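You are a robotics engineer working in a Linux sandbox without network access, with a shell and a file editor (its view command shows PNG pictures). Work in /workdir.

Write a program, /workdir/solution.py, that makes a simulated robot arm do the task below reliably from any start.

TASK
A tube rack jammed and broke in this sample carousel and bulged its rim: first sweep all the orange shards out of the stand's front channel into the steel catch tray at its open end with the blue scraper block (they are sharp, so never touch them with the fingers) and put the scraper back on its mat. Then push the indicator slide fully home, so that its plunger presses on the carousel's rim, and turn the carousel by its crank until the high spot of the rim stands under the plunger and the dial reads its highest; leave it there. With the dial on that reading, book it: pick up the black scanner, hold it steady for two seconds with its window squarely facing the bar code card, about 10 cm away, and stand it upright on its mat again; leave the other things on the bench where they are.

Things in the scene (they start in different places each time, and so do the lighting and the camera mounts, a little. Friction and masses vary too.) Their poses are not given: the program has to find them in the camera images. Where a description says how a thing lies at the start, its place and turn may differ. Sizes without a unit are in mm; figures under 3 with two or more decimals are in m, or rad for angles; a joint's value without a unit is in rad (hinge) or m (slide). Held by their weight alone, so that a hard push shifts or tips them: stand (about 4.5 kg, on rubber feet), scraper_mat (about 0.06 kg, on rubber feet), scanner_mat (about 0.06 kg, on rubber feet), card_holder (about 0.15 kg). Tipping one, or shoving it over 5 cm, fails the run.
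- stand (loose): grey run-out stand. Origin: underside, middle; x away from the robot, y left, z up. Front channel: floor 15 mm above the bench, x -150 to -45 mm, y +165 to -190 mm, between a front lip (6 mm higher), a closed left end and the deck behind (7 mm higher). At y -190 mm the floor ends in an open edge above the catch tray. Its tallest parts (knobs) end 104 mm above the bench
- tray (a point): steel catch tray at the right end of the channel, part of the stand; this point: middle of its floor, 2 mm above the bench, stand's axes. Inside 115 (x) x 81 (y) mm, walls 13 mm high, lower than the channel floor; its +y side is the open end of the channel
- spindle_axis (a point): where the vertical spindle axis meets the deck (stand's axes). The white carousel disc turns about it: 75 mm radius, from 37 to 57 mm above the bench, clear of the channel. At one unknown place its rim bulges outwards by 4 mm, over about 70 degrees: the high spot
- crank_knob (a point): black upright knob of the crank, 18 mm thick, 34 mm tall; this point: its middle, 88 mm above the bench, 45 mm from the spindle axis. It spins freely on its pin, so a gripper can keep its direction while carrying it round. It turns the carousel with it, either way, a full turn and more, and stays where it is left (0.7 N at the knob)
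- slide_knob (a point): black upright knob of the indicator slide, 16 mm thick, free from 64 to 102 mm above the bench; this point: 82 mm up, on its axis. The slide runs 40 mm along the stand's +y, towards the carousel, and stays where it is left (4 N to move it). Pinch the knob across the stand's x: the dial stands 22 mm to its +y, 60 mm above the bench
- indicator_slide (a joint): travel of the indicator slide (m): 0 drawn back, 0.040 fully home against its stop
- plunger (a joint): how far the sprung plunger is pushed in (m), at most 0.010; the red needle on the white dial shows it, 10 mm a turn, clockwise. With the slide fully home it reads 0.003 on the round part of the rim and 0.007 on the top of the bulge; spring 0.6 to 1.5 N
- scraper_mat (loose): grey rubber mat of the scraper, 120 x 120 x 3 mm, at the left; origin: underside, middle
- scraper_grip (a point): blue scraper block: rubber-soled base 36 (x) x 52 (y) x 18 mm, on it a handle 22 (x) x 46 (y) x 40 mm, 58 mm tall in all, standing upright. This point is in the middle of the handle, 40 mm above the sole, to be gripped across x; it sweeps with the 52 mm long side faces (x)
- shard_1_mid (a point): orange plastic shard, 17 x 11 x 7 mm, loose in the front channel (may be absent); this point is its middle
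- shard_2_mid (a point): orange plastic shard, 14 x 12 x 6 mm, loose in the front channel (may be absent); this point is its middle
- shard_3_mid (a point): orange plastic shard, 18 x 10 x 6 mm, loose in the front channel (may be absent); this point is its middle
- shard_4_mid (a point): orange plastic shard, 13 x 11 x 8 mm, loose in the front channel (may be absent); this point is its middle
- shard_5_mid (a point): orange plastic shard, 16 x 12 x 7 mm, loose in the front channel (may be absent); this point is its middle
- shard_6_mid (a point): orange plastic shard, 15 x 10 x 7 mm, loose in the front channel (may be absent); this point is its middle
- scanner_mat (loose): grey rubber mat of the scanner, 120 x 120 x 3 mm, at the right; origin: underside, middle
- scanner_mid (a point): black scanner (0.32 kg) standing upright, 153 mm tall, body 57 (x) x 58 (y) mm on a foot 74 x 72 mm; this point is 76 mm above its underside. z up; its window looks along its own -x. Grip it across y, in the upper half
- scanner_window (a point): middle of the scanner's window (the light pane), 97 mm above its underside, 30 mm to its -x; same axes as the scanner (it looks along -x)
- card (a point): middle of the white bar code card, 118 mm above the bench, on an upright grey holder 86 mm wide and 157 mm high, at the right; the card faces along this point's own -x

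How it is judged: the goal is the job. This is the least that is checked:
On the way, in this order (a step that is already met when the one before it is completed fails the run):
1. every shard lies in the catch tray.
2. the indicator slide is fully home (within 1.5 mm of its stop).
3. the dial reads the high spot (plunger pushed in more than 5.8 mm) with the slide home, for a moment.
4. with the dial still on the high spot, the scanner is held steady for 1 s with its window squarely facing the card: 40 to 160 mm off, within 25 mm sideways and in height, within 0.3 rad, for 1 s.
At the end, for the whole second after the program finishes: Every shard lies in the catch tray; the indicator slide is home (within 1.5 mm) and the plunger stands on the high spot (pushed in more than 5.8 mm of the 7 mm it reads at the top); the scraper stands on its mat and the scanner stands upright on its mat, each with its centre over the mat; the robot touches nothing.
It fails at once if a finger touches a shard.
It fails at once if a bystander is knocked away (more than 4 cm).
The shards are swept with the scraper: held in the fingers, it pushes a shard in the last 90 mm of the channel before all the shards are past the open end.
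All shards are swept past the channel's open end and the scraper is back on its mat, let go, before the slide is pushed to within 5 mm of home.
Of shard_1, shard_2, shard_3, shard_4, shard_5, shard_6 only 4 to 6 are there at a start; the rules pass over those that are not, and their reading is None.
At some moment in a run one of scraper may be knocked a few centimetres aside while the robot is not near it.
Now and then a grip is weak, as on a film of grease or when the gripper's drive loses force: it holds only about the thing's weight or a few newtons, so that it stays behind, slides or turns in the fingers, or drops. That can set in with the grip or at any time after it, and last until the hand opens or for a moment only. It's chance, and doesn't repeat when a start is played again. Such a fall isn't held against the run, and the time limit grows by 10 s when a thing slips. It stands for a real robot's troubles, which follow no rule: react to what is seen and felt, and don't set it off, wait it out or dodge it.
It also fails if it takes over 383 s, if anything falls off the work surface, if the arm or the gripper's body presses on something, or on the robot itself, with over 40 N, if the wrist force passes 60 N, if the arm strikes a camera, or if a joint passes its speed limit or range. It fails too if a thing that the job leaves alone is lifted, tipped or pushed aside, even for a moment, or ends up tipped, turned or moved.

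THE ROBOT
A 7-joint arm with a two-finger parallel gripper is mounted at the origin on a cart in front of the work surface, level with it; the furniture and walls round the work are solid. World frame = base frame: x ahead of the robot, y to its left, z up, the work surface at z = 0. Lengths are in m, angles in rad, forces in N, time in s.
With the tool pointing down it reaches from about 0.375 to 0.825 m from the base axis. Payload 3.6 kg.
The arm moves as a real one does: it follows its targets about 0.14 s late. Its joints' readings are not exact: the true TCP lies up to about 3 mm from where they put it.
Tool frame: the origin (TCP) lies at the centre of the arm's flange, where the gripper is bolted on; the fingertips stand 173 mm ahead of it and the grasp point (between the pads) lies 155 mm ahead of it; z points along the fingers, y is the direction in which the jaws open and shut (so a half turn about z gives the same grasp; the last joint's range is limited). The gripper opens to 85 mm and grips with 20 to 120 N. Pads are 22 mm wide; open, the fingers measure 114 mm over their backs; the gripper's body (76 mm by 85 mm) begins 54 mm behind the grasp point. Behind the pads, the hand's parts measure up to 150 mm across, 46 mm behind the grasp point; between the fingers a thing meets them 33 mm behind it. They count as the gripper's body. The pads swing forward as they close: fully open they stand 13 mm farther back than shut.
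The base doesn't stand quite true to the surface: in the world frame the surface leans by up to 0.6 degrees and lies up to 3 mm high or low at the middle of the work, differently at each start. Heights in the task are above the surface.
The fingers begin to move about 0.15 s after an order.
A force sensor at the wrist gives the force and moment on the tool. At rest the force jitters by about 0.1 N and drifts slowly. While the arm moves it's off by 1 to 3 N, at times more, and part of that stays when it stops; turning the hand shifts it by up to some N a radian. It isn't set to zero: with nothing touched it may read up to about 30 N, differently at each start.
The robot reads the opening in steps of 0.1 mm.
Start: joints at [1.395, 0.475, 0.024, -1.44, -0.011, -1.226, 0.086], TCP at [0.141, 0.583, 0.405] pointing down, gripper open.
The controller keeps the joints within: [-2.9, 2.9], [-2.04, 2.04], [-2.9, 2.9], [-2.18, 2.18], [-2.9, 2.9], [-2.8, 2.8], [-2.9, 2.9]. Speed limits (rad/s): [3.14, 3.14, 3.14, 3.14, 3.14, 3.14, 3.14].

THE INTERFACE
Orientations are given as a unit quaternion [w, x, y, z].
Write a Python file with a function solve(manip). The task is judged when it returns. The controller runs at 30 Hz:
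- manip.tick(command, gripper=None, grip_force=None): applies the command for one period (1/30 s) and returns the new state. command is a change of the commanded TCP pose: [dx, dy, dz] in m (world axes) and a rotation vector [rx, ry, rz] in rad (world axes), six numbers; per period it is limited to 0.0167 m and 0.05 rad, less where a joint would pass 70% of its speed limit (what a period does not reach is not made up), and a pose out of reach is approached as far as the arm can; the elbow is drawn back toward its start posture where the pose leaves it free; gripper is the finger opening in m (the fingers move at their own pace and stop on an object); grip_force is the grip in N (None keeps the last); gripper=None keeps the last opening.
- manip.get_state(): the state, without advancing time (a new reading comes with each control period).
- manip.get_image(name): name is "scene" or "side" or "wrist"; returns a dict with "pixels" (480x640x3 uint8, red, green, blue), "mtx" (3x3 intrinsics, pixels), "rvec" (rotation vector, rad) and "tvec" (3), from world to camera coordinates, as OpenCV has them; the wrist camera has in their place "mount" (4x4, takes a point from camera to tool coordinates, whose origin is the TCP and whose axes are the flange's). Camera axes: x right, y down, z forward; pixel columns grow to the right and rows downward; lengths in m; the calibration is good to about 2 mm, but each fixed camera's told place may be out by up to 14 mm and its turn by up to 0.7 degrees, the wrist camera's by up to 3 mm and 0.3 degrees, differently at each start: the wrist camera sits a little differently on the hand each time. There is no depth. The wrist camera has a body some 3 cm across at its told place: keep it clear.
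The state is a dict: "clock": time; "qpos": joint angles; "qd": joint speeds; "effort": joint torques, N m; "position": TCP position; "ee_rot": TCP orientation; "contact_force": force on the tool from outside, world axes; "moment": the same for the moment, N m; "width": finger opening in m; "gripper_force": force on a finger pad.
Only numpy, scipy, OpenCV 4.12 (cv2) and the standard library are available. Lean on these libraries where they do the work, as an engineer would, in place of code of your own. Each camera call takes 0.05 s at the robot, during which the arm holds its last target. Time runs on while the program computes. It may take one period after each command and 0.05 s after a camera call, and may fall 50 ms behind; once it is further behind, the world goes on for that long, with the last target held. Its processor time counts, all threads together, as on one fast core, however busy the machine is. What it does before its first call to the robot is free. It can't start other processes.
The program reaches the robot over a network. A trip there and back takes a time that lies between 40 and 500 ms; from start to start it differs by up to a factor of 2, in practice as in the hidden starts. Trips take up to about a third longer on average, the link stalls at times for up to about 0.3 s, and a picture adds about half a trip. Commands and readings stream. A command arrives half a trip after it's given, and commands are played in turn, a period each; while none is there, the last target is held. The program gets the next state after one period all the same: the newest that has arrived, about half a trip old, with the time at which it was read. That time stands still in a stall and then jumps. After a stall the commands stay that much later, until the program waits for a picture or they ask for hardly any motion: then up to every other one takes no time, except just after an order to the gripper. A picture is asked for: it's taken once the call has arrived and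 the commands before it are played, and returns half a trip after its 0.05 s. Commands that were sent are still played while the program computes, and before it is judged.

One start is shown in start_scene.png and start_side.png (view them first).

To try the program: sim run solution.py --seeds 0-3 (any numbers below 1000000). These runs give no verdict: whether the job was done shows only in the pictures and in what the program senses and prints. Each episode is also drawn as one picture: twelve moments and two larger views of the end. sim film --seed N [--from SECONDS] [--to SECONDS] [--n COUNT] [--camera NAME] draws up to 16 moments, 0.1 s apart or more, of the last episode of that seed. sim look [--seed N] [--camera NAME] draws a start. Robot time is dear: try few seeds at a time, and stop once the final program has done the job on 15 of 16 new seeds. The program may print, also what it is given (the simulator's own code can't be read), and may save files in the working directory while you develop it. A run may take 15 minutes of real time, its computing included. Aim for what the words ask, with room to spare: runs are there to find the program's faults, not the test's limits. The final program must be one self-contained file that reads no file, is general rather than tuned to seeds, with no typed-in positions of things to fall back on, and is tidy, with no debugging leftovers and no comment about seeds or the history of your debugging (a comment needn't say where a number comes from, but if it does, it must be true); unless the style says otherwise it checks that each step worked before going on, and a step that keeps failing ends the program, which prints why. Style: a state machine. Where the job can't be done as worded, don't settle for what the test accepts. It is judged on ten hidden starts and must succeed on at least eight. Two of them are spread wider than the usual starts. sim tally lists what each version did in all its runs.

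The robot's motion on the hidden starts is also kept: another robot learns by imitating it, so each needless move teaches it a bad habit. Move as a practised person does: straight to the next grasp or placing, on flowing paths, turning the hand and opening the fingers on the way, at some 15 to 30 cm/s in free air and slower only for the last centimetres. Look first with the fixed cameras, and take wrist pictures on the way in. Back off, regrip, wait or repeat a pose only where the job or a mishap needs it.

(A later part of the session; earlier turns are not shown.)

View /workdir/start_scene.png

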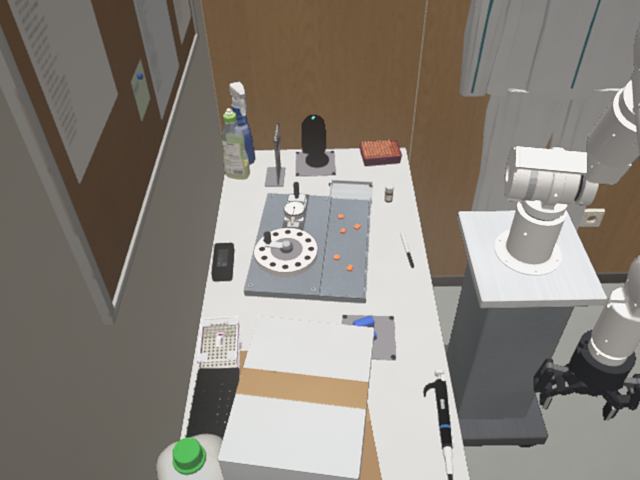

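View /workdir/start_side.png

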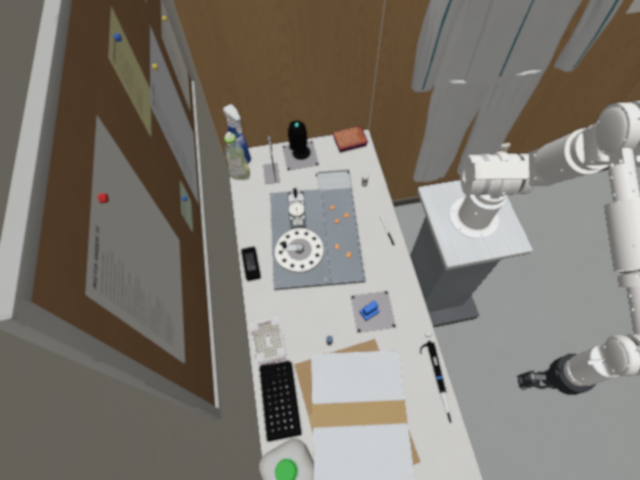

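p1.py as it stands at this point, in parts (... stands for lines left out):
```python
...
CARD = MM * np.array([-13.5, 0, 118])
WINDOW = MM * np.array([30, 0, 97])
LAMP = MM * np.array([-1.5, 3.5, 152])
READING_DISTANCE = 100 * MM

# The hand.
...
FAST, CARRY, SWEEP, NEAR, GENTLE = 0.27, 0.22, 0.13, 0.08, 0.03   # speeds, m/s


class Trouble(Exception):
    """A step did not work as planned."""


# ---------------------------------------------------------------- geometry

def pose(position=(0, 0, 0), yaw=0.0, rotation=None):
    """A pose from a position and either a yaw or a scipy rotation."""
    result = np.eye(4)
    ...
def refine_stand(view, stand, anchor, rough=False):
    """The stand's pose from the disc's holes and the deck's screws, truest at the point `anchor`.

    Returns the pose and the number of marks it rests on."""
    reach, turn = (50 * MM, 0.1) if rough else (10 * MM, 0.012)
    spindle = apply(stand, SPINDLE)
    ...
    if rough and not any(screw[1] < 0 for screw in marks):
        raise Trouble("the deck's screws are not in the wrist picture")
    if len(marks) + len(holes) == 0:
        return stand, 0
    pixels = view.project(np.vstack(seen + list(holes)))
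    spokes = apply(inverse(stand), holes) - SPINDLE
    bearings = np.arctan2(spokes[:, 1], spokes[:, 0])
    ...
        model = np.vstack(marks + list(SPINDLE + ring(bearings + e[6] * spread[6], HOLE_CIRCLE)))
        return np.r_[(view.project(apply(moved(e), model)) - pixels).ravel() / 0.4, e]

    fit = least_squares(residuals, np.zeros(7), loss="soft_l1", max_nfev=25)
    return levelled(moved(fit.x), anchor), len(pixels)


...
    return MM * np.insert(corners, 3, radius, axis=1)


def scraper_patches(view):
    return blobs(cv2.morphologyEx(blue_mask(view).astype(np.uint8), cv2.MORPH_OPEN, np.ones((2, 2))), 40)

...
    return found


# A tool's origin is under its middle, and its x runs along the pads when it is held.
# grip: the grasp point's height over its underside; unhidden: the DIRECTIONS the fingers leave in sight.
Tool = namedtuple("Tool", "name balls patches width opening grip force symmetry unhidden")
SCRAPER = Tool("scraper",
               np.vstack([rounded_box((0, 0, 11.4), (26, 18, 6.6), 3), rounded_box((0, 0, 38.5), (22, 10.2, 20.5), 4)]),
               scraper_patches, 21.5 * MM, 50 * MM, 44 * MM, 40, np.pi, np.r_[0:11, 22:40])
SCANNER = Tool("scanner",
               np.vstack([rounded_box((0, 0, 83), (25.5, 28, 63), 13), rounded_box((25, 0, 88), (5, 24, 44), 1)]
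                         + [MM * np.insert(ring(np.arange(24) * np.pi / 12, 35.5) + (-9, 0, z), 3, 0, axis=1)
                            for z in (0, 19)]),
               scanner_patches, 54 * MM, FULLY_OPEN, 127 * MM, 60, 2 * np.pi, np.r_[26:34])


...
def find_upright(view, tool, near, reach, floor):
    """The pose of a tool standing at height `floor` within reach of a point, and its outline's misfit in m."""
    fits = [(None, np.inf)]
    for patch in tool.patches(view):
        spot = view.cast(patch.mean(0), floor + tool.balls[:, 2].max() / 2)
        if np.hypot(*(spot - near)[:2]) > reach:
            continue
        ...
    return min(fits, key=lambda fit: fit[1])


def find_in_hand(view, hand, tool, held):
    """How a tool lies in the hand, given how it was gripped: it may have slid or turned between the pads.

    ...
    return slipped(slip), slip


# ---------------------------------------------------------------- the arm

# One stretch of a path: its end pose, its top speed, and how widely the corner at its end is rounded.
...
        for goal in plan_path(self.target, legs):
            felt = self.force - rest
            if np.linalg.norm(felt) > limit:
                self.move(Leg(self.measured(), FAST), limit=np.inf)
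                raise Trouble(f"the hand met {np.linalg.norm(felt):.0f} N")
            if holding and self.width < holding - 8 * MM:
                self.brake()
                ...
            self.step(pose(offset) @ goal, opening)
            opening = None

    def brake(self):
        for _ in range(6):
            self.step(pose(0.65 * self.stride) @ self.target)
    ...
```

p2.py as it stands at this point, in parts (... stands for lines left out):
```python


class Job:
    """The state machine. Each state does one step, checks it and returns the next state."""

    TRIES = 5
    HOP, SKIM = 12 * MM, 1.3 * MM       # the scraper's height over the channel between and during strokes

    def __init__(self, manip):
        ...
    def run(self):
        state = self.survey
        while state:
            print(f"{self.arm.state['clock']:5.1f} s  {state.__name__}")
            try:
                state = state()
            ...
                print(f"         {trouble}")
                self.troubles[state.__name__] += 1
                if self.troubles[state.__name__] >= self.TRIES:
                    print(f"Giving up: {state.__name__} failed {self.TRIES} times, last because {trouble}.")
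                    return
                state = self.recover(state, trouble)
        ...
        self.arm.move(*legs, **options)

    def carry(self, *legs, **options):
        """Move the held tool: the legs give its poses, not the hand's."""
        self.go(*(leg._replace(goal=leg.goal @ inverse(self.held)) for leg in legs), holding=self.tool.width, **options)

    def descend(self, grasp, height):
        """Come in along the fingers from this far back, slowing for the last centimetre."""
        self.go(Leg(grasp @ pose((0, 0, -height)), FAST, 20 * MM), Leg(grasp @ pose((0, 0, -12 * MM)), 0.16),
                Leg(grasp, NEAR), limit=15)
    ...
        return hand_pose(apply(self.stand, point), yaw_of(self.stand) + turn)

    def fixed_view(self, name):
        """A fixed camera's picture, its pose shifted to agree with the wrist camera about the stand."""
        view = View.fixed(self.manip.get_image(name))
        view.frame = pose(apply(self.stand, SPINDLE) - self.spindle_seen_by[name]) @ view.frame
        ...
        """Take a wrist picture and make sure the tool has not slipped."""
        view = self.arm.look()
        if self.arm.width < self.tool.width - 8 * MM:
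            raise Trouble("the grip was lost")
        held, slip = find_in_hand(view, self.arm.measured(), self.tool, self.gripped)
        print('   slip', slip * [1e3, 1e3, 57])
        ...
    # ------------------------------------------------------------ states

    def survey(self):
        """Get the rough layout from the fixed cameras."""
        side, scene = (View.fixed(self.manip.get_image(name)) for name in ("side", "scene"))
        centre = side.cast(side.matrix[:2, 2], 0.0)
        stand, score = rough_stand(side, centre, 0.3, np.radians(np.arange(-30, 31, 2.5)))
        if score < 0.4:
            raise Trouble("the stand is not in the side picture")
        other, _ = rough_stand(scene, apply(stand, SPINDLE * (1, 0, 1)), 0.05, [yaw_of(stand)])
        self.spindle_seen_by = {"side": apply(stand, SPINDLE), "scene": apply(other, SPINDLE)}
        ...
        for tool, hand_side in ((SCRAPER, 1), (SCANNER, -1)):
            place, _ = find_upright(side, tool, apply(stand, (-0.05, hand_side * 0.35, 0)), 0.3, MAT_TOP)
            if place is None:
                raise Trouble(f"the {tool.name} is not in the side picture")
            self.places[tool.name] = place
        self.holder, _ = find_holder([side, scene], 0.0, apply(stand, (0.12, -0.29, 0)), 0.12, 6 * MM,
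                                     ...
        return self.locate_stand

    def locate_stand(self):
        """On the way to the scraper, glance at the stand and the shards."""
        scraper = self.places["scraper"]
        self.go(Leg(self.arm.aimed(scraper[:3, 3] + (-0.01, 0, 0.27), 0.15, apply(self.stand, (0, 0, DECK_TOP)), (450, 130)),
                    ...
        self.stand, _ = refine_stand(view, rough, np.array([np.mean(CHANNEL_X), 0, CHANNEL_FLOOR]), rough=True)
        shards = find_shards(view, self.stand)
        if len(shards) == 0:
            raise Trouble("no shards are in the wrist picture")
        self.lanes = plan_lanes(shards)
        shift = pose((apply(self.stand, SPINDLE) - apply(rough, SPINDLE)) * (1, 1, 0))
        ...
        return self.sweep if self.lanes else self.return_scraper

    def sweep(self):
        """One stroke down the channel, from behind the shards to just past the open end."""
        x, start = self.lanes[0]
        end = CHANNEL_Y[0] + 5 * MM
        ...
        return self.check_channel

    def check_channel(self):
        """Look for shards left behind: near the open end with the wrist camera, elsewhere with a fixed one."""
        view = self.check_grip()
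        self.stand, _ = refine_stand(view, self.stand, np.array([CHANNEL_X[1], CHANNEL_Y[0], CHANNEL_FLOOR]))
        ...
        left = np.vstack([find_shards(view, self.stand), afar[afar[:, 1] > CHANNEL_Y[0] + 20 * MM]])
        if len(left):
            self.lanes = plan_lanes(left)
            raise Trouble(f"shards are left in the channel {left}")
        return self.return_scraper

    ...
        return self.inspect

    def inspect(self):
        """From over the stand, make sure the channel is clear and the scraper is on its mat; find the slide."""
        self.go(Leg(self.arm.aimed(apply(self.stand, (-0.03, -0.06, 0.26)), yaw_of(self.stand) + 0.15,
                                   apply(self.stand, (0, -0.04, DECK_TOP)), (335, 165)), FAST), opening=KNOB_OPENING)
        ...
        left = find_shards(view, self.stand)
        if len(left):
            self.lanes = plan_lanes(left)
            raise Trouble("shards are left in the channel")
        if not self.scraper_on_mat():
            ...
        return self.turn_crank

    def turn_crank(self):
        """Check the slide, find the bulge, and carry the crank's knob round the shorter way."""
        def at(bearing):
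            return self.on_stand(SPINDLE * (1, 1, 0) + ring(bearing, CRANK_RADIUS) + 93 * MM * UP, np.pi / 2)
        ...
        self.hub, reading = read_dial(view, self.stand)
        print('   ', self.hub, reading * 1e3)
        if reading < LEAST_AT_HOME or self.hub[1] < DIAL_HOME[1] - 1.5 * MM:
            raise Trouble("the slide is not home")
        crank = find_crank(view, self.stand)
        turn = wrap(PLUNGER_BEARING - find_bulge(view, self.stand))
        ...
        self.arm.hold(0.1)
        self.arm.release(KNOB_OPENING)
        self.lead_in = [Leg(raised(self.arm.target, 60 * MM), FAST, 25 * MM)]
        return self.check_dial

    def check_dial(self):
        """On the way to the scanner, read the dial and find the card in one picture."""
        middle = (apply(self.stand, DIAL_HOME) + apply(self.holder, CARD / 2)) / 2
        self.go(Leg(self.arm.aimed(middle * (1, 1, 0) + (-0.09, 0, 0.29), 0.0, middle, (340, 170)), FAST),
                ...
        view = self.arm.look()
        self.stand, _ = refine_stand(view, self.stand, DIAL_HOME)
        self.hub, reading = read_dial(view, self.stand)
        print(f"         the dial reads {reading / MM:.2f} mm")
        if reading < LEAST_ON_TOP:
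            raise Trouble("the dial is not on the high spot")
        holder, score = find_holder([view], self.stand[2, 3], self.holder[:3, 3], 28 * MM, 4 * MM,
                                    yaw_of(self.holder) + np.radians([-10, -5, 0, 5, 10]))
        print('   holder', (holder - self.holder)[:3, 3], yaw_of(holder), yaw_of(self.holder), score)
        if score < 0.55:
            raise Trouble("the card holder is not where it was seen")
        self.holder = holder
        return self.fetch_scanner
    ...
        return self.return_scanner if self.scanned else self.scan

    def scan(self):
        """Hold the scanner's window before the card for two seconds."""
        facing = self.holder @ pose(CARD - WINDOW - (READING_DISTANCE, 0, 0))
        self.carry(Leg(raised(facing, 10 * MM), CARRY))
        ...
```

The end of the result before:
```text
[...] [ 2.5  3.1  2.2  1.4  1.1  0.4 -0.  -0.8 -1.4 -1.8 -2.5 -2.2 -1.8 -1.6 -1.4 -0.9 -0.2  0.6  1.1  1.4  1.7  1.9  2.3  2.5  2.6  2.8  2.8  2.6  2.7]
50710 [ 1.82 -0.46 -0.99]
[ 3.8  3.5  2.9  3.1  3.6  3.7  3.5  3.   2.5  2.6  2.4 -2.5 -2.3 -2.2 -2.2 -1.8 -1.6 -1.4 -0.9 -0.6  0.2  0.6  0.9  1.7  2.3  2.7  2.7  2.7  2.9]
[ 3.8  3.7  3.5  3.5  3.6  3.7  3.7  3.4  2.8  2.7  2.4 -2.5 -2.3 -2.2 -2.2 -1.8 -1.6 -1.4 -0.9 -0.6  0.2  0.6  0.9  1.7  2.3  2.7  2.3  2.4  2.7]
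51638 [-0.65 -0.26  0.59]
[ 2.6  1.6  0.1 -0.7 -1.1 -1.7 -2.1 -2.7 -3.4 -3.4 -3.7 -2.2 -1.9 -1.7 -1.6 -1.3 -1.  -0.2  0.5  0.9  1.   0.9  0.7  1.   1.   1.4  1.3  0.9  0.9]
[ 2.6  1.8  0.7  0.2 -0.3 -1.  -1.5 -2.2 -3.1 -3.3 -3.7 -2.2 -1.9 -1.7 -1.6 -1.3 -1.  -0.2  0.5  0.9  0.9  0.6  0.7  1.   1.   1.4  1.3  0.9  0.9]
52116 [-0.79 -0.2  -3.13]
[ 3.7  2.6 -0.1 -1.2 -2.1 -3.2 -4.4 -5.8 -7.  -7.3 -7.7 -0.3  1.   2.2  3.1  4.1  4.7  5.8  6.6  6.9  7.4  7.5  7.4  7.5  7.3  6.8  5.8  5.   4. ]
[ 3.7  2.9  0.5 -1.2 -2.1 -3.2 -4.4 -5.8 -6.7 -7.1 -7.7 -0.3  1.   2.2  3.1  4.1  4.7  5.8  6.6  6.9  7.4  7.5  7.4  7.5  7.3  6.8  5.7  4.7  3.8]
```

```bash
cd /workdir; python3 - <<'E'
s=open('p1.py').read()
def rep(a,b):
    global s
    assert a in s,a
    s=s.replace(a,b)
def between(a,b,new):
    global s
    i=s.index(a); j=s.index(b,i); s=s[:i]+new+s[j:]
rep('''    Returns the pose and the number of marks it rests on."""''','''    Returns the pose, set level, and the bench's slope along the stand's y (None from too few marks)."""''')
rep("        return stand, 0\n","        return stand, None\n")
rep('''    fit = least_squares(residuals, np.zeros(7), loss="soft_l1", max_nfev=25)
    return levelled(moved(fit.x), anchor), len(pixels)''','''    fitted = moved(least_squares(residuals, np.zeros(7), loss="soft_l1", max_nfev=25).x)
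    return levelled(fitted, anchor), fitted[2, 1] if len(pixels) >= 4 else None''')
between("def scraper_patches","# A tool's origin",'''def scraper_patches(view, near):
    """The blue patches of a picture; being the only such thing there, the scraper needs no hint."""
    return blobs(cv2.morphologyEx(blue_mask(view).astype(np.uint8), cv2.MORPH_OPEN, np.ones((2, 2))), 40)


def scanner_patches(view, near):
    """The dark patches that carry a cyan lamp or, if no lamp shows, those as dark as the darkest thing near a point."""
    lamps = lamp_mask(view)
    red, _, blue = view.channels()

    def darkness(pixel, reach, percentile):
        u, v = np.clip(pixel, 0, np.array(lamps.shape[::-1]) - 1).astype(int)
        return np.percentile(view.value[max(v - reach, 0):v + reach, max(u - reach, 0):u + reach], percentile)

    def patches(black):
        mask = ((view.value < 1.35 * black + 12) & (red - blue < 0.25 * red + 5)).astype(np.uint8)
        mask |= cv2.dilate(lamps.astype(np.uint8), np.ones((7, 7)))
        return blobs(cv2.morphologyEx(mask, cv2.MORPH_OPEN, cv2.getStructuringElement(cv2.MORPH_ELLIPSE, (7, 7))), 150)

    found = []
    for lamp in blobs(lamps, 4):
        black = darkness(lamp.mean(0), int(1.2 * np.ptp(lamp, axis=0).max()) + 3, 35)
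        if black < 90:
            found += [p for p in patches(black) if np.abs(p - lamp.mean(0)).sum(1).min() < 2]
    return found or patches(darkness(view.project(near), int(0.1 * view.matrix[0, 0] / view.depth(near)), 8))


''')
rep("for patch in tool.patches(view):\n        spot","for patch in tool.patches(view, near):\n        spot")
rep("44 * MM, 40, np.pi","44 * MM, 25, np.pi")
between("def find_in_hand","# ---------------------------------------------------------------- the arm",'''def find_fallen(views, tool, near, reach):
    """A tool's pose, however it lies, from two wrist pictures, and its outline's misfit in m."""
    middle = tool.balls[:, 2].max() / 2 * UP
    sightings = []
    for view in views:
        patches = [p for p in tool.patches(view, near) if p[:, 1].max() < view.pixels.shape[0] - 2
                   and np.hypot(*(view.cast(p.mean(0), near[2]) - near)[:2]) < reach]
        if not patches:
            return None, np.inf
        sightings.append(max(patches, key=len))
    seen = np.concatenate([patch_outline(patch) for patch in sightings])
    footprint = views[0].cast(sightings[0][::7], near[2])
    lengthwise = np.linalg.eigh(np.cov(footprint[:, :2].T))[1][:, 1]
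    heading, scale = np.arctan2(lengthwise[1], lengthwise[0]), np.array([MM] * 3 + [0.03] * 3)

    def refit(start, effort):
        def place(e):
            return start @ twist(e * scale) @ pose(-middle)
        fit = least_squares(lambda e: np.concatenate([outline(view, tool, place(e)) for view in views]) - seen,
                            np.zeros(6), loss="soft_l1", max_nfev=effort)
        return place(fit.x), np.abs(fit.fun).mean() * views[0].depth(near) / views[0].matrix[0, 0]

    quarters = np.arange(4) * np.pi / 2
    turns = [(heading + spin, 0, 0) for spin in quarters[quarters < tool.symmetry]]
    turns += [(heading + swing, np.pi / 2, spin) for swing in quarters for spin in quarters[quarters < tool.symmetry]]
    fits = [refit(pose(footprint.mean(0), rotation=Rotation.from_euler("ZYZ", turn)), 8) for turn in turns]
    fits.sort(key=lambda fit: fit[1])
    return min((refit(frame @ pose(middle), 25) for frame, _ in fits[:3]), key=lambda fit: fit[1])


def find_in_hand(view, hand, tool, gripped):
    """A tool's pose in the hand's frame, and whether it has slid or turned between the pads since it was gripped."""
    centre = apply(hand @ gripped, tool.grip * UP)
    middle = view.project(centre)
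    patches = [p for p in tool.patches(view, centre) if np.abs(p - middle).max(1).min() < 60]
    lamps = [b.mean(0) for b in blobs(lamp_mask(view), 30) if np.linalg.norm(b.mean(0) - middle) < 150]
    if not patches or (tool is SCANNER and not lamps):
        raise Trouble(f"the {tool.name} is not in the hand")
    patch = max(patches, key=len)
    if tool is SCANNER:
        patch = patch[(np.abs(patch[:, 0] - middle[0]) < 100) & (patch[:, 1] < middle[1] - 20)]
    seen = patch_outline(patch)

    def fit(spread):
        def moved(e):
            return twist(np.r_[e[:3] * spread[:3], 0, e[3] * spread[3], 0]) @ gripped

        def residuals(e):
            frame = hand @ moved(e)
            misses = (outline(view, tool, frame) - seen)[tool.unhidden] / tool.blur
            return np.r_[misses, e, view.project(apply(frame, LAMP)) - lamps[0] if tool is SCANNER else []]

        result = least_squares(residuals, np.zeros(4), loss="soft_l1", max_nfev=20)
        return moved(result.x), result.x * spread, result.cost

    firm, shift, firm_cost = fit(np.array([2 * MM, 1.5 * MM, 0.5 * MM, 1e-4]))
    loose, slip, loose_cost = fit(np.array([3 * MM if tool is SCANNER else 10 * MM, 1.5 * MM, 15 * MM, 0.15]))
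    print('   inhand', shift * [1e3, 1e3, 1e3, 57], round(firm_cost, 1), slip * [1e3, 1e3, 1e3, 57], round(loose_cost, 1))
    slipped = abs(shift[0]) > 6 * MM or (firm_cost > loose_cost + 4 and (abs(slip[2]) > 3.5 * MM or abs(slip[3]) > 0.09))
    return (loose if slipped else firm), slipped


''')
rep("symmetry unhidden\")","symmetry unhidden blur\")")
rep("np.r_[0:11, 22:40])","np.r_[0:11, 22:40], 2.0)")
rep("np.r_[26:34])","np.r_[26:34], 3.0)")
rep("# grip: the grasp point's height over its underside; unhidden: the DIRECTIONS the fingers leave in sight.","# grip: the grasp point's height over its underside; unhidden: the DIRECTIONS that the fingers leave in\n# sight when it is held; blur: how far (pixels) its outline may then stray from the model's.")
rep('''                self.move(Leg(self.measured(), FAST), limit=np.inf)
''','''                self.move(Leg(pose(4 * MM * felt / np.linalg.norm(felt)) @ self.measured(), FAST), limit=np.inf)
''')
rep('''    def brake(self):''','''    def press(self, direction, rest, force, reach):
        """Creep along a direction until the hand is pushed back with this force over `rest`."""
        speed = 10 * MM
        for _ in range(round(reach / speed / TICK)):
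            if (rest - self.force) @ direction > force:
                return
            self.step(pose(direction * speed * TICK) @ self.target)

    def brake(self):''')
rep('''class Trouble(Exception):
    """A step did not work as planned."""
''','''class Trouble(Exception):
    """A step did not work as planned; `then` is the state that puts it right, if the step knows."""

    def __init__(self, reason, then=None):
        super().__init__(reason)
        self.then = then
''')
open('p1.py','w').write(s)
E
cat > p2.py <<'E'


# ---------------------------------------------------------------- the job

def plan_lanes(shards):
    """The strokes (x and starting y, in the stand's frame) that clear these shards."""
    nearest, farthest = shards[:, 0].min(), shards[:, 0].max()
    front = CHANNEL_X[0] + BLADE_HALF + np.clip(nearest - CHANNEL_X[0] - 9 * MM, 6 * MM, 10 * MM)
    back = CHANNEL_X[1] - BLADE_HALF - np.clip(CHANNEL_X[1] - farthest - 9 * MM, 6 * MM, 10 * MM)
    single = np.clip((nearest + farthest) / 2, front, back)
    covered = (single == front or nearest > single - 12 * MM) and (single == back or farthest < single + 12 * MM)
    lanes = []
    for x in [single] if covered else [back, front]:
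        rearmost = shards[np.abs(shards[:, 0] - x) < BLADE_HALF + 16 * MM, 1].max(initial=CHANNEL_Y[0] + 30 * MM)
        lanes.append((x, min(rearmost + 48 * MM, CHANNEL_Y[1] - 26 * MM)))
    return lanes


def grasp_on(place, tool):
    """The hand's pose that grips an upright or leaning tool from above, with the lesser turn of the wrist."""
    return place @ hand_pose(tool.grip * UP, 0.0 if abs(yaw_of(place)) < np.pi / 2 else np.pi)


class Job:
    """The state machine. Each state does one step, checks it and returns the next state."""

    TRIES = 6
    HOP = 13 * MM                       # the scraper's height over the channel's floor between strokes
    CLEAR_OF_ALL = 0.25                 # a height of the grasp point above everything in the work area

    def __init__(self, manip):
        self.manip = manip
        self.arm = Arm(manip)
        self.stand = self.holder = self.hub = None
        self.slope = 0.0                    # of the bench, along the channel
        self.skim = 2.2 * MM                # the scraper's height over the floor at the end of a stroke
        self.spindle_seen_by = {}           # by fixed camera
        self.places, self.mats = {}, {}     # by tool name: its last known pose; its mat's pose
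        self.tool = SCRAPER                 # the tool in use, or next to be used
        self.gripped = self.held = None     # its pose in the hand when gripped, and now
        self.lanes = []
        self.dial_set = self.scanned = False
        self.lead_in = []                   # a retreat that the next move flows out of
        self.troubles = Counter()

    def run(self):
        state = self.survey
        while state:
            print(f"{self.arm.state['clock']:5.1f} s  {state.__name__}")
            try:
                state = state()
            except Trouble as trouble:
                print(f"         {trouble}")
                self.troubles[state.__name__] += 1
                if self.troubles[state.__name__] >= self.TRIES:
                    print(f"Giving up: {state.__name__} failed {self.TRIES} times, last because {trouble}.")
                    return
                state = trouble.then or self.fallback(state)
        print("Done: shards in the tray, dial on the high spot, card scanned, tools on their mats.")

    def fallback(self, state):
        """Where to go on from after a trouble that names no remedy."""
        if self.held is not None and self.arm.width > self.tool.width - 8 * MM:
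            self.lead_in = [Leg(raised(self.arm.target, 10 * MM), NEAR, 5 * MM)]
            return self.check_channel if state == self.sweep else state
        if self.held is not None:
            self.places[self.tool.name], self.held = self.arm.measured() @ self.held, None
            return self.search
        if state in (self.fetch, self.regrip, self.search, self.stand_up):
            return self.search
        if state in (self.push_slide, self.turn_crank):
            self.arm.release(KNOB_OPENING)
            self.rise()
            return self.inspect if state == self.push_slide else state
        return state

    # ------------------------------------------------------------ moving and looking

    def go(self, *legs, **options):
        legs, self.lead_in = self.lead_in + list(legs), []
        self.arm.move(*legs, **options)

    def carry(self, *legs, **options):
        """Move the held tool: the legs give its poses, not the hand's."""
        self.go(*(leg._replace(goal=leg.goal @ inverse(self.held)) for leg in legs), holding=self.tool.width, **options)

    def rise(self):
        """Have the next move begin by climbing clear of everything."""
        climb = max(self.CLEAR_OF_ALL - self.arm.target[2, 3], 10 * MM)
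        self.lead_in = [Leg(raised(self.arm.target, climb), FAST, 60 * MM)]

    def descend(self, grasp, height):
        """Come in along the fingers from this far back, slowing for the last centimetre."""
        self.go(Leg(grasp @ pose((0, 0, -height)), FAST, 20 * MM), Leg(grasp @ pose((0, 0, -12 * MM)), 0.16),
                Leg(grasp, NEAR), limit=18)

    def on_stand(self, point, turn=0.0):
        return hand_pose(apply(self.stand, point), yaw_of(self.stand) + turn)

    def scatter(self, state):
        """A sidestep that gives a repeated look a new point of view."""
        tries = self.troubles[state.__name__]
        return (ring(2.4 * tries, 25 * MM) + 15 * MM * UP) * min(tries, 1)

    def fixed_view(self, name):
        """A fixed camera's picture, its pose shifted to agree with the wrist camera about the stand."""
        view = View.fixed(self.manip.get_image(name))
        view.frame = pose(apply(self.stand, SPINDLE) - self.spindle_seen_by[name]) @ view.frame
        return view

    def ground(self, place, radius):
        """The height of the highest surface within a radius of a point."""
        points = place + np.vstack([ring(np.arange(16) * np.pi / 8, radius), np.zeros(3)])
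        x, y, _ = apply(inverse(self.stand), points).T
        beside = (y > CHANNEL_Y[0]) & (y < CHANNEL_Y[1] + 4 * MM)
        steps = (((x > TRAY_X[0]) & (x < TRAY_X[1]) & (y > TRAY_Y[0]) & (y < CHANNEL_Y[1]), CHANNEL_FLOOR),
                 (beside & (x > TRAY_X[0]) & (x < CHANNEL_X[0]), DECK_TOP),
                 (beside & (x > DECK_X[0]) & (x < DECK_X[1]), DECK_TOP))
        heights = [self.stand[2, 3] + height for inside, height in steps if inside.any()]
        heights += [mat[2, 3] + MAT_TOP for mat in self.mats.values()
                    if np.abs(apply(inverse(mat), points)[:, :2]).max(1).min() < MAT_HALF]
        return max(heights, default=self.stand[2, 3])

    def on_mat(self, tool, place):
        return np.abs(apply(inverse(self.mats[tool.name]), place[:3, 3])[:2]).max() < MAT_HALF - 12 * MM

    def note_mat(self, view, near):
        mat = find_mat(view, near)
        if mat is not None and self.tool.name not in self.mats:
            self.mats[self.tool.name] = mat
        if self.tool.name not in self.mats:
            raise Trouble(f"the {self.tool.name}'s mat is not in the wrist picture")

    def check_scraper(self):
        """Make sure, with the side camera, that the scraper stands on its mat."""
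        near = self.places["scraper"][:3, 3]
        place, misfit = find_upright(self.fixed_view("side"), SCRAPER, near, 0.2, near[2])
        print('   scraper', None if place is None else place[:3, 3] - near, misfit)
        if place is None or misfit > 3.5 * MM or not self.on_mat(SCRAPER, place):
            self.tool = SCRAPER
            self.places["scraper"] = pose(near) if place is None else place
            raise Trouble("the scraper does not stand on its mat", self.search)

    # ------------------------------------------------------------ gripping

    def grip(self, grasp, place):
        """Shut the fingers on the tool, which the pads centre and square between them."""
        self.arm.close(self.tool.width, self.tool.force)
        self.gripped = inverse(grasp) @ place
        self.gripped[[0, 2], 3] = (inverse(self.arm.measured()) @ place)[[0, 2], 3]
        self.held = self.gripped

    def check_grip(self):
        """Take a wrist picture, and from it the tool's pose in the hand. Returns it and whether the tool has slipped."""
        view = self.arm.look()
        if self.arm.width < self.tool.width - 8 * MM:
            raise Trouble("the grip was lost")
        self.held, slipped = find_in_hand(view, self.arm.measured(), self.tool, self.gripped)
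        return view, slipped

    def set_down(self, place):
        self.carry(Leg(place, GENTLE))
        self.arm.release(self.tool.opening)
        self.places[self.tool.name], self.held = place, None
        self.lead_in = [Leg(self.arm.target @ pose((0, 0, -75 * MM)), FAST, 30 * MM)]

    def use_tool(self):
        """The state that comes next with the tool in the hand."""
        if self.tool is SCRAPER:
            return self.sweep if self.lanes else self.put_back
        return self.put_back if self.scanned else self.scan

    # ------------------------------------------------------------ states: the job

    def survey(self):
        """Get the rough layout from the fixed cameras."""
        side, scene = (View.fixed(self.manip.get_image(name)) for name in ("side", "scene"))
        stand, score = rough_stand(side, side.cast(side.matrix[:2, 2], 0.0), 0.3, np.radians(np.arange(-30, 31, 2.5)))
        if score < 0.4:
            raise Trouble("the stand is not in the side picture")
        other, _ = rough_stand(scene, apply(stand, SPINDLE * (1, 0, 1)), 0.05, [yaw_of(stand)])
        self.spindle_seen_by = {"side": apply(stand, SPINDLE), "scene": apply(other, SPINDLE)}
        scene.frame = pose((stand - other)[:3, 3]) @ scene.frame
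        for tool, leftwards in ((SCRAPER, 1), (SCANNER, -1)):
            place, _ = find_upright(side, tool, apply(stand, (0, leftwards * 0.35, 0)), 0.35, MAT_TOP)
            if place is None:
                raise Trouble(f"the {tool.name} is not in the side picture")
            self.places[tool.name] = place if tool is SCRAPER else pose(place[:3, 3])   # too round to show its turn
        self.holder, _ = find_holder([side, scene], 0.0, apply(stand, (0.12, -0.29, 0)), 0.13, 6.5 * MM,
                                     np.radians(np.arange(-45, 46, 10)))
        self.stand = stand
        return self.locate_stand

    def locate_stand(self):
        """On the way to the scraper, glance at the stand and the shards."""
        spot = self.places["scraper"][:3, 3] + (-0.01, 0, 0.27) + self.scatter(self.locate_stand)
        self.go(Leg(self.arm.aimed(spot, 0.15, apply(self.stand, (0, 0, DECK_TOP)), (450, 130)), FAST),
                opening=SCRAPER.opening)
        view = self.arm.look()
        stand, _ = refine_stand(view, self.stand, np.array([np.mean(CHANNEL_X), 0, CHANNEL_FLOOR]), rough=True)
        shards = find_shards(view, stand)
        if len(shards) == 0:
            raise Trouble("no shards are in the wrist picture")
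        shift = pose((apply(stand, SPINDLE) - apply(self.stand, SPINDLE)) * (1, 1, 0))
        self.places = {name: shift @ place for name, place in self.places.items()}
        self.stand, self.holder, self.lanes = stand, shift @ self.holder, plan_lanes(shards)
        print('   ', self.stand[:3, 3], round(yaw_of(self.stand), 4), len(shards), np.array(self.lanes).ravel())
        return self.fetch

    def fetch(self):
        """Look at the tool on the way in, then grip it."""
        tool, near = self.tool, self.places[self.tool.name]
        back_off = (15 * MM, 0, 0.135) if tool is SCRAPER else (30 * MM, 0, 0.235)
        self.go(Leg(hand_pose(near[:3, 3], wrap(yaw_of(near), np.pi)) @ inverse(pose(back_off)), FAST),
                opening=tool.opening)
        view = self.arm.look()
        self.note_mat(view, near[:3, 3])
        place, misfit = find_upright(view, tool, near[:3, 3], 0.1, self.ground(near[:3, 3], 15 * MM))
        print('   ', self.mats[tool.name][:3, 3], None if place is None else (place[:3, 3], yaw_of(place)), misfit)
        if misfit > 1.5 * MM:
            raise Trouble(f"the {tool.name} does not stand where it was seen")
        grasp = grasp_on(place, tool)
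        self.descend(grasp, 55 * MM)
        self.grip(grasp, place)
        self.lead_in = [Leg(raised(grasp, 42 * MM), 0.18, 12 * MM)]
        return self.use_tool()

    def sweep(self):
        """One stroke down the channel, from behind the shards to just past the open end."""
        x, start = self.lanes[0]
        landing = x + np.clip(np.mean(CHANNEL_X) - x, -5 * MM, 5 * MM)      # well clear of the walls
        end = CHANNEL_Y[0] + 5 * MM

        def at(across, y, gap):
            place = self.stand @ pose((across, y, CHANNEL_FLOOR + gap + self.slope * (y - start)))
            return place @ pose(yaw=0.0 if self.held[0, 0] > 0 else np.pi)

        self.carry(Leg(at(landing, start, self.HOP), CARRY))
        view, slipped = self.check_grip()
        if slipped:
            raise Trouble("the scraper has slipped in the fingers", self.regrip)
        self.stand, slope = refine_stand(view, self.stand, np.array([x, start, CHANNEL_FLOOR]))
        self.slope = self.slope if slope is None else np.clip(slope, -0.01, 0.01)
        print('   ', self.stand[:3, 3], slope)
        self.carry(Leg(at(landing, start - 3 * MM, self.skim + 1.2 * MM), 0.045, 4 * MM),
                   Leg(at(x, start - 22 * MM, self.skim + 0.6 * MM), NEAR, 8 * MM), Leg(at(x, end, self.skim), SWEEP),
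                   give=(UP, self.stand[:3, 0]))
        self.lanes.pop(0)
        self.lead_in = [Leg(at(landing, end + 6 * MM, self.HOP) @ inverse(self.held), NEAR, 6 * MM)]
        if self.lanes:
            return self.sweep
        self.carry(Leg(at(landing, end + 45 * MM, self.HOP), CARRY))
        return self.check_channel

    def check_channel(self):
        """Look for shards left behind: near the open end with the wrist camera, elsewhere with a fixed one."""
        if self.lead_in:
            self.go(holding=SCRAPER.width)
        view, slipped = self.check_grip()
        self.stand, _ = refine_stand(view, self.stand, np.array([CHANNEL_X[1], CHANNEL_Y[0], CHANNEL_FLOOR]))
        afar = find_shards(self.fixed_view("scene"), self.stand)
        left = np.vstack([find_shards(view, self.stand), afar[afar[:, 1] > CHANNEL_Y[0] + 20 * MM]])
        self.lanes = plan_lanes(left) if len(left) else []
        if slipped:
            raise Trouble("the scraper has slipped in the fingers", self.regrip)
        if len(left):
            print(left)
            raise Trouble("shards are left in the channel", self.sweep)
        return self.put_back

    def put_back(self):
        """Carry the tool to the middle of its mat, stand it there and let go."""
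        down = pose(apply(self.mats[self.tool.name], MAT_TOP * UP), yaw_of(self.arm.target @ self.held))
        self.carry(Leg(raised(down, 28 * MM), CARRY, 20 * MM), Leg(raised(down, 9 * MM), 0.1))
        self.check_grip()
        self.set_down(raised(down, 0.5 * MM))
        return self.final_check if self.scanned else self.inspect

    def inspect(self):
        """From over the stand, make sure the channel is clear and the scraper is on its mat; find the slide."""
        spot = apply(self.stand, (-0.03, -0.06, 0.26)) + self.scatter(self.inspect)
        self.go(Leg(self.arm.aimed(spot, yaw_of(self.stand) + 0.15, apply(self.stand, (0, -0.04, DECK_TOP)), (335, 165)),
                    FAST), opening=KNOB_OPENING)
        view = self.arm.look()
        self.stand, _ = refine_stand(view, self.stand, DIAL_HOME, rough=True)
        self.check_scraper()
        left = find_shards(view, self.stand)
        if len(left):
            self.lanes = plan_lanes(left)
            raise Trouble("shards are left in the channel", self.fetch)
        self.hub, _ = read_dial(view, self.stand)
        return self.push_slide

    def push_slide(self):
        """Pinch the slide's knob and push until its stop is felt."""
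        def at(hub_y):
            return self.on_stand((DIAL_HOME[0], hub_y - KNOB_BEHIND_HUB, 86 * MM), np.pi / 2)

        self.descend(at(self.hub[1]), 55 * MM)
        self.arm.close(15.5 * MM, 30)
        rest, along = self.arm.force, self.stand[:3, 1]
        self.go(Leg(at(DIAL_HOME[1] - 2 * MM), NEAR), Leg(at(DIAL_HOME[1] + 5 * MM), GENTLE),
                holding=15.5 * MM, give=(UP, self.stand[:3, 0]))
        self.arm.press(along, rest, 10.0, 14 * MM)
        strain = (self.arm.target - self.arm.measured())[:3, 3] @ along
        print('   pressed', (rest - self.arm.force) @ along, strain)
        self.go(Leg(pose(-max(strain - 4 * MM, 0) * along) @ self.arm.target, NEAR))
        self.arm.release(KNOB_OPENING)
        self.lead_in = [Leg(raised(self.arm.target, 55 * MM), FAST, 20 * MM)]
        return self.turn_crank

    def turn_crank(self):
        """Check the slide, find the bulge, and carry the crank's knob round the shorter way."""
        def at(bearing):
            return self.on_stand(SPINDLE * (1, 1, 0) + ring(bearing, CRANK_RADIUS) + 93 * MM * UP, np.pi / 2)

        self.go(Leg(self.on_stand((SPINDLE[0], -10 * MM, 0.195) + self.scatter(self.turn_crank) / 3, np.pi / 2), FAST),
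                opening=KNOB_OPENING)
        view = self.arm.look()
        self.stand, _ = refine_stand(view, self.stand, SPINDLE)
        self.hub, reading = read_dial(view, self.stand)
        print('   ', self.hub, reading * 1e3)
        if reading < LEAST_AT_HOME or self.hub[1] < DIAL_HOME[1] - 1.5 * MM:
            raise Trouble("the slide is not home", self.push_slide)
        crank = find_crank(view, self.stand)
        turn = wrap(PLUNGER_BEARING - find_bulge(view, self.stand))
        print('   ', np.degrees([crank, turn]))
        turn += np.sign(turn) * np.radians(2)       # the knob trails the hand a little
        self.descend(at(crank), 45 * MM)
        self.arm.close(17.5 * MM, 20)
        bearings = np.linspace(crank, crank + turn, int(abs(turn) / 0.15) + 2)[1:]
        self.go(*(Leg(at(bearing), 0.09, 10 * MM) for bearing in bearings), holding=17.5 * MM, give=(UP,), limit=35)
        self.arm.hold(0.1)
        self.arm.release(KNOB_OPENING)
        self.lead_in = [Leg(raised(self.arm.target, 60 * MM), FAST, 25 * MM)]
        return self.check_dial

    def check_dial(self):
        """On the way to the scanner, read the dial and find the card in one picture."""
        middle = (apply(self.stand, DIAL_HOME) + apply(self.holder, CARD / 2)) / 2
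        spot = middle * (1, 1, 0) + (-0.09, 0, 0.29) + self.scatter(self.check_dial)
        self.go(Leg(self.arm.aimed(spot, 0.0, middle, (340, 170)), FAST), opening=FULLY_OPEN)
        view = self.arm.look()
        self.stand, _ = refine_stand(view, self.stand, DIAL_HOME)
        self.hub, reading = read_dial(view, self.stand)
        print(f"         the dial reads {reading / MM:.2f} mm")
        if reading < LEAST_ON_TOP:
            raise Trouble("the dial is not on the high spot", self.turn_crank)
        reach = 0.12 if self.troubles["check_dial"] else 28 * MM
        holder, score = find_holder([view], self.stand[2, 3], self.holder[:3, 3], reach, 4 * MM,
                                    yaw_of(self.holder) + np.radians([-10, -5, 0, 5, 10]))
        print('   holder', (holder - self.holder)[:3, 3], yaw_of(holder), yaw_of(self.holder), score)
        if score < 0.55:
            raise Trouble("the card holder is not where it was seen")
        self.holder, self.tool = holder, SCANNER
        return self.fetch

    def scan(self):
        """Hold the scanner's window before the card for two seconds."""
        facing = self.holder @ pose(CARD - WINDOW - (READING_DISTANCE, 0, 0))
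        over_ground = self.ground(apply(facing, (-9 * MM, 0, 0)), 50 * MM) + 9 * MM
        self.carry(Leg(raised(facing, max(over_ground - facing[2, 3], 0.0)), CARRY))
        for wait in (0.0, 1.2):
            self.arm.hold(wait)
            before = self.held
            _, slipped = self.check_grip()
            if slipped and (np.abs(self.held - before)[:3, 3].max() > 3 * MM):
                raise Trouble("the scanner has slipped in the fingers", self.regrip if self.resting() else self.scan)
        self.scanned = True
        return self.put_back

    def resting(self):
        place = self.arm.target @ self.held
        return place[2, 3] < self.ground(place[:3, 3], 36 * MM) + 4 * MM

    def final_check(self):
        """Draw back, and make sure both tools stand on their mats."""
        tool, near = self.tool, self.places[self.tool.name]
        self.go(Leg(hand_pose(near[:3, 3], yaw_of(self.arm.target)) @ pose((-25 * MM, 0, -0.235)), FAST))
        place, misfit = find_upright(self.arm.look(), tool, near[:3, 3], 0.1, near[2, 3])
        print('   ', tool.name, None if place is None else place[:3, 3] - near[:3, 3], misfit)
        if misfit > 2 * MM or not self.on_mat(tool, place):
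            raise Trouble(f"the {tool.name} does not stand on its mat", self.search)
        if tool is not SCRAPER:
            self.check_scraper()
        return None

    # ------------------------------------------------------------ states: mishaps

    def regrip(self):
        """Stand a slipped tool on what is under it, and take it afresh."""
        tool, place = self.tool, self.arm.target @ self.held
        place = pose(np.r_[place[:2, 3], self.ground(place[:3, 3], 15 * MM if tool is SCRAPER else 30 * MM) + MM], yaw_of(place))
        self.carry(Leg(place, GENTLE))
        self.held = None
        self.places[tool.name] = place
        self.arm.release(tool.width + 12 * MM)
        grasp = grasp_on(place, tool)
        self.go(Leg(grasp, NEAR), limit=18)
        self.grip(grasp, place)
        self.lead_in = [Leg(raised(grasp, self.HOP), NEAR, 5 * MM)]
        return self.use_tool()

    def search(self):
        """Find a tool that was dropped or knocked, from two points of view above it."""
        tool = self.tool
        near = np.r_[self.places[tool.name][:2, 3], 35 * MM]
        if self.troubles["search"]:
            patches = tool.patches(side := self.fixed_view("side"), near)
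            near = min([side.cast(p.mean(0), near[2]) for p in patches] or [near], key=lambda p: np.linalg.norm(p - near))
        if self.arm.width > 10 * MM:
            self.arm.release(tool.opening)
        self.rise()
        views = []
        for sideways in (-45 * MM, 45 * MM):
            spot = near * (1, 1, 0) + (-0.04, sideways * np.sign(near[1]), self.CLEAR_OF_ALL + 0.03) + self.scatter(self.search)
            self.go(Leg(self.arm.aimed(spot, 0.0, near, (345, 155)), FAST))
            views.append(self.arm.look())
        place, misfit = find_fallen(views, tool, near, 0.2)
        print('   fallen', place, misfit)
        if misfit > 2.5 * MM:
            raise Trouble(f"the {tool.name} is not to be seen")
        self.places[tool.name] = place
        self.note_mat(views[-1], place[:3, 3])
        if tilt_of(place) > 0.6:
            return self.stand_up
        if tilt_of(place) < 0.1:
            place = levelled(place, tool.grip * UP)
        grasp = grasp_on(place, tool)
        self.go(Leg(grasp @ pose((0, 0, -0.1)), FAST), opening=tool.opening)
        self.descend(grasp, 55 * MM)
        self.grip(grasp, place)
        self.lead_in = [Leg(raised(grasp, 42 * MM), 0.18, 12 * MM)]
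        return self.use_tool()

    def stand_up(self):
        raise Trouble("todo")


def solve(manip):
    Job(manip).run()
E
sed -i 's/^READING_DISTANCE = 100 \* MM/READING_DISTANCE = 100 * MM\nBLADE_HALF = 26 * MM                              # half the width that the scraper sweeps/' p1.py
cat > t9.py <<'E'
exec(open('p1.py').read()+open('off.py').read())
for k in ('54743','50710','51638','52116','48575'):
    L,V,H=load(k); print(k)
    for i,tool in ((5,SCRAPER),(6,SCRAPER))+(((16,SCANNER),(17,SCANNER)) if k=='48575' else ()):
      for dz,p in ((0,0),(4,0),(12,0),(0,.15)):
        if dz+p and k not in ('48575',): continue
        find_in_hand(V[i],H[i],tool,twist([0,0,-dz*MM,0,-p,0])@pose((0,0,tool.grip-(.002 if k=='48575' and i<9 else 0)),rotation=Rotation.from_euler('x',np.pi)))
E
python3 t9.py
```

```text
54743
   inhand [ 0.65  1.08  0.28 -0.  ] 1.0 [-0.07  1.27  1.26  0.75] 0.5
   inhand [ 0.58  1.08  0.27 -0.  ] 0.8 [ 0.57  1.18  0.6  -0.3 ] 0.4
50710
   inhand [-0.15  1.23 -0.36  0.  ] 1.4 [-0.89  1.17 -0.18  1.63] 0.6
   inhand [-0.16  1.23 -0.43  0.  ] 1.4 [-0.45  1.11 -0.67  0.97] 0.5
51638
   inhand [-0.02  0.75  1.43 -0.  ] 3.9 [-0.25  1.03  2.36 -0.42] 0.7
   inhand [ 0.01  0.79  1.17 -0.  ] 3.4 [ 0.37  0.97  1.55 -1.27] 0.6
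52116
   inhand [ 3.27  1.08  0.14 -0.  ] 1.6 [2.81 1.19 0.75 0.59] 0.6
   inhand [ 3.26  1.09  0.12 -0.  ] 1.6 [ 3.27  1.13  0.24 -0.09] 0.6
48575
   inhand [-0.04  0.96 -0.01  0.  ] 0.4 [-0.25  0.98  0.15  0.37] 0.4
   inhand [ 0.45  0.66  2.91 -0.  ] 6.4 [-0.19  0.97  4.11  0.31] 0.5
   inhand [ 0.46  0.66 10.89 -0.  ] 22.3 [-0.1   0.96 12.05  0.21] 0.7
   inhand [ 5.    0.53 -3.81  0.  ] 15.7 [ 0.12  0.93 -0.17  8.32] 0.8
   inhand [-0.04  0.97  0.03 -0.  ] 0.4 [ 0.12  0.97 -0.07 -0.32] 0.4
   inhand [ 0.4   0.7   3.05 -0.  ] 6.6 [ 0.14  0.96  3.89 -0.39] 0.4
   inhand [ 0.41  0.7  11.03 -0.  ] 22.6 [ 0.13  0.95 11.82 -0.48] 0.7
   inhand [ 4.97  0.54 -3.75  0.  ] 14.9 [ 0.5   0.91 -0.41  7.62] 0.7
   inhand [ 0.09 -0.09  0.24 -0.  ] 0.9 [-0.4  -0.01  1.06 -0.22] 0.1
   inhand [ 1.35 -0.45  0.9  -0.  ] 6.7 [-0.29 -0.03  4.86 -0.28] 0.2
   inhand [ 2.17 -0.96  4.07 -0.  ] 21.9 [-0.15 -0.07 12.55 -0.37] 0.4
   inhand [ 8.74 -0.52 -0.37  0.  ] 46.0 [-0.23 -0.04  0.79  8.24] 0.5
   inhand [ 0.17 -0.07  0.24 -0.  ] 0.9 [-0.54  0.05  1.4  -0.09] 0.1
   inhand [ 1.45 -0.43  0.9  -0.  ] 6.6 [-0.43  0.03  5.21 -0.14] 0.2
   inhand [ 2.29 -0.94  4.1  -0.  ] 21.8 [-0.29 -0.   12.93 -0.22] 0.4
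   inhand [ 8.75 -0.5  -0.37  0.  ] 46.3 [-0.37  0.02  1.13  8.37] 0.5
```

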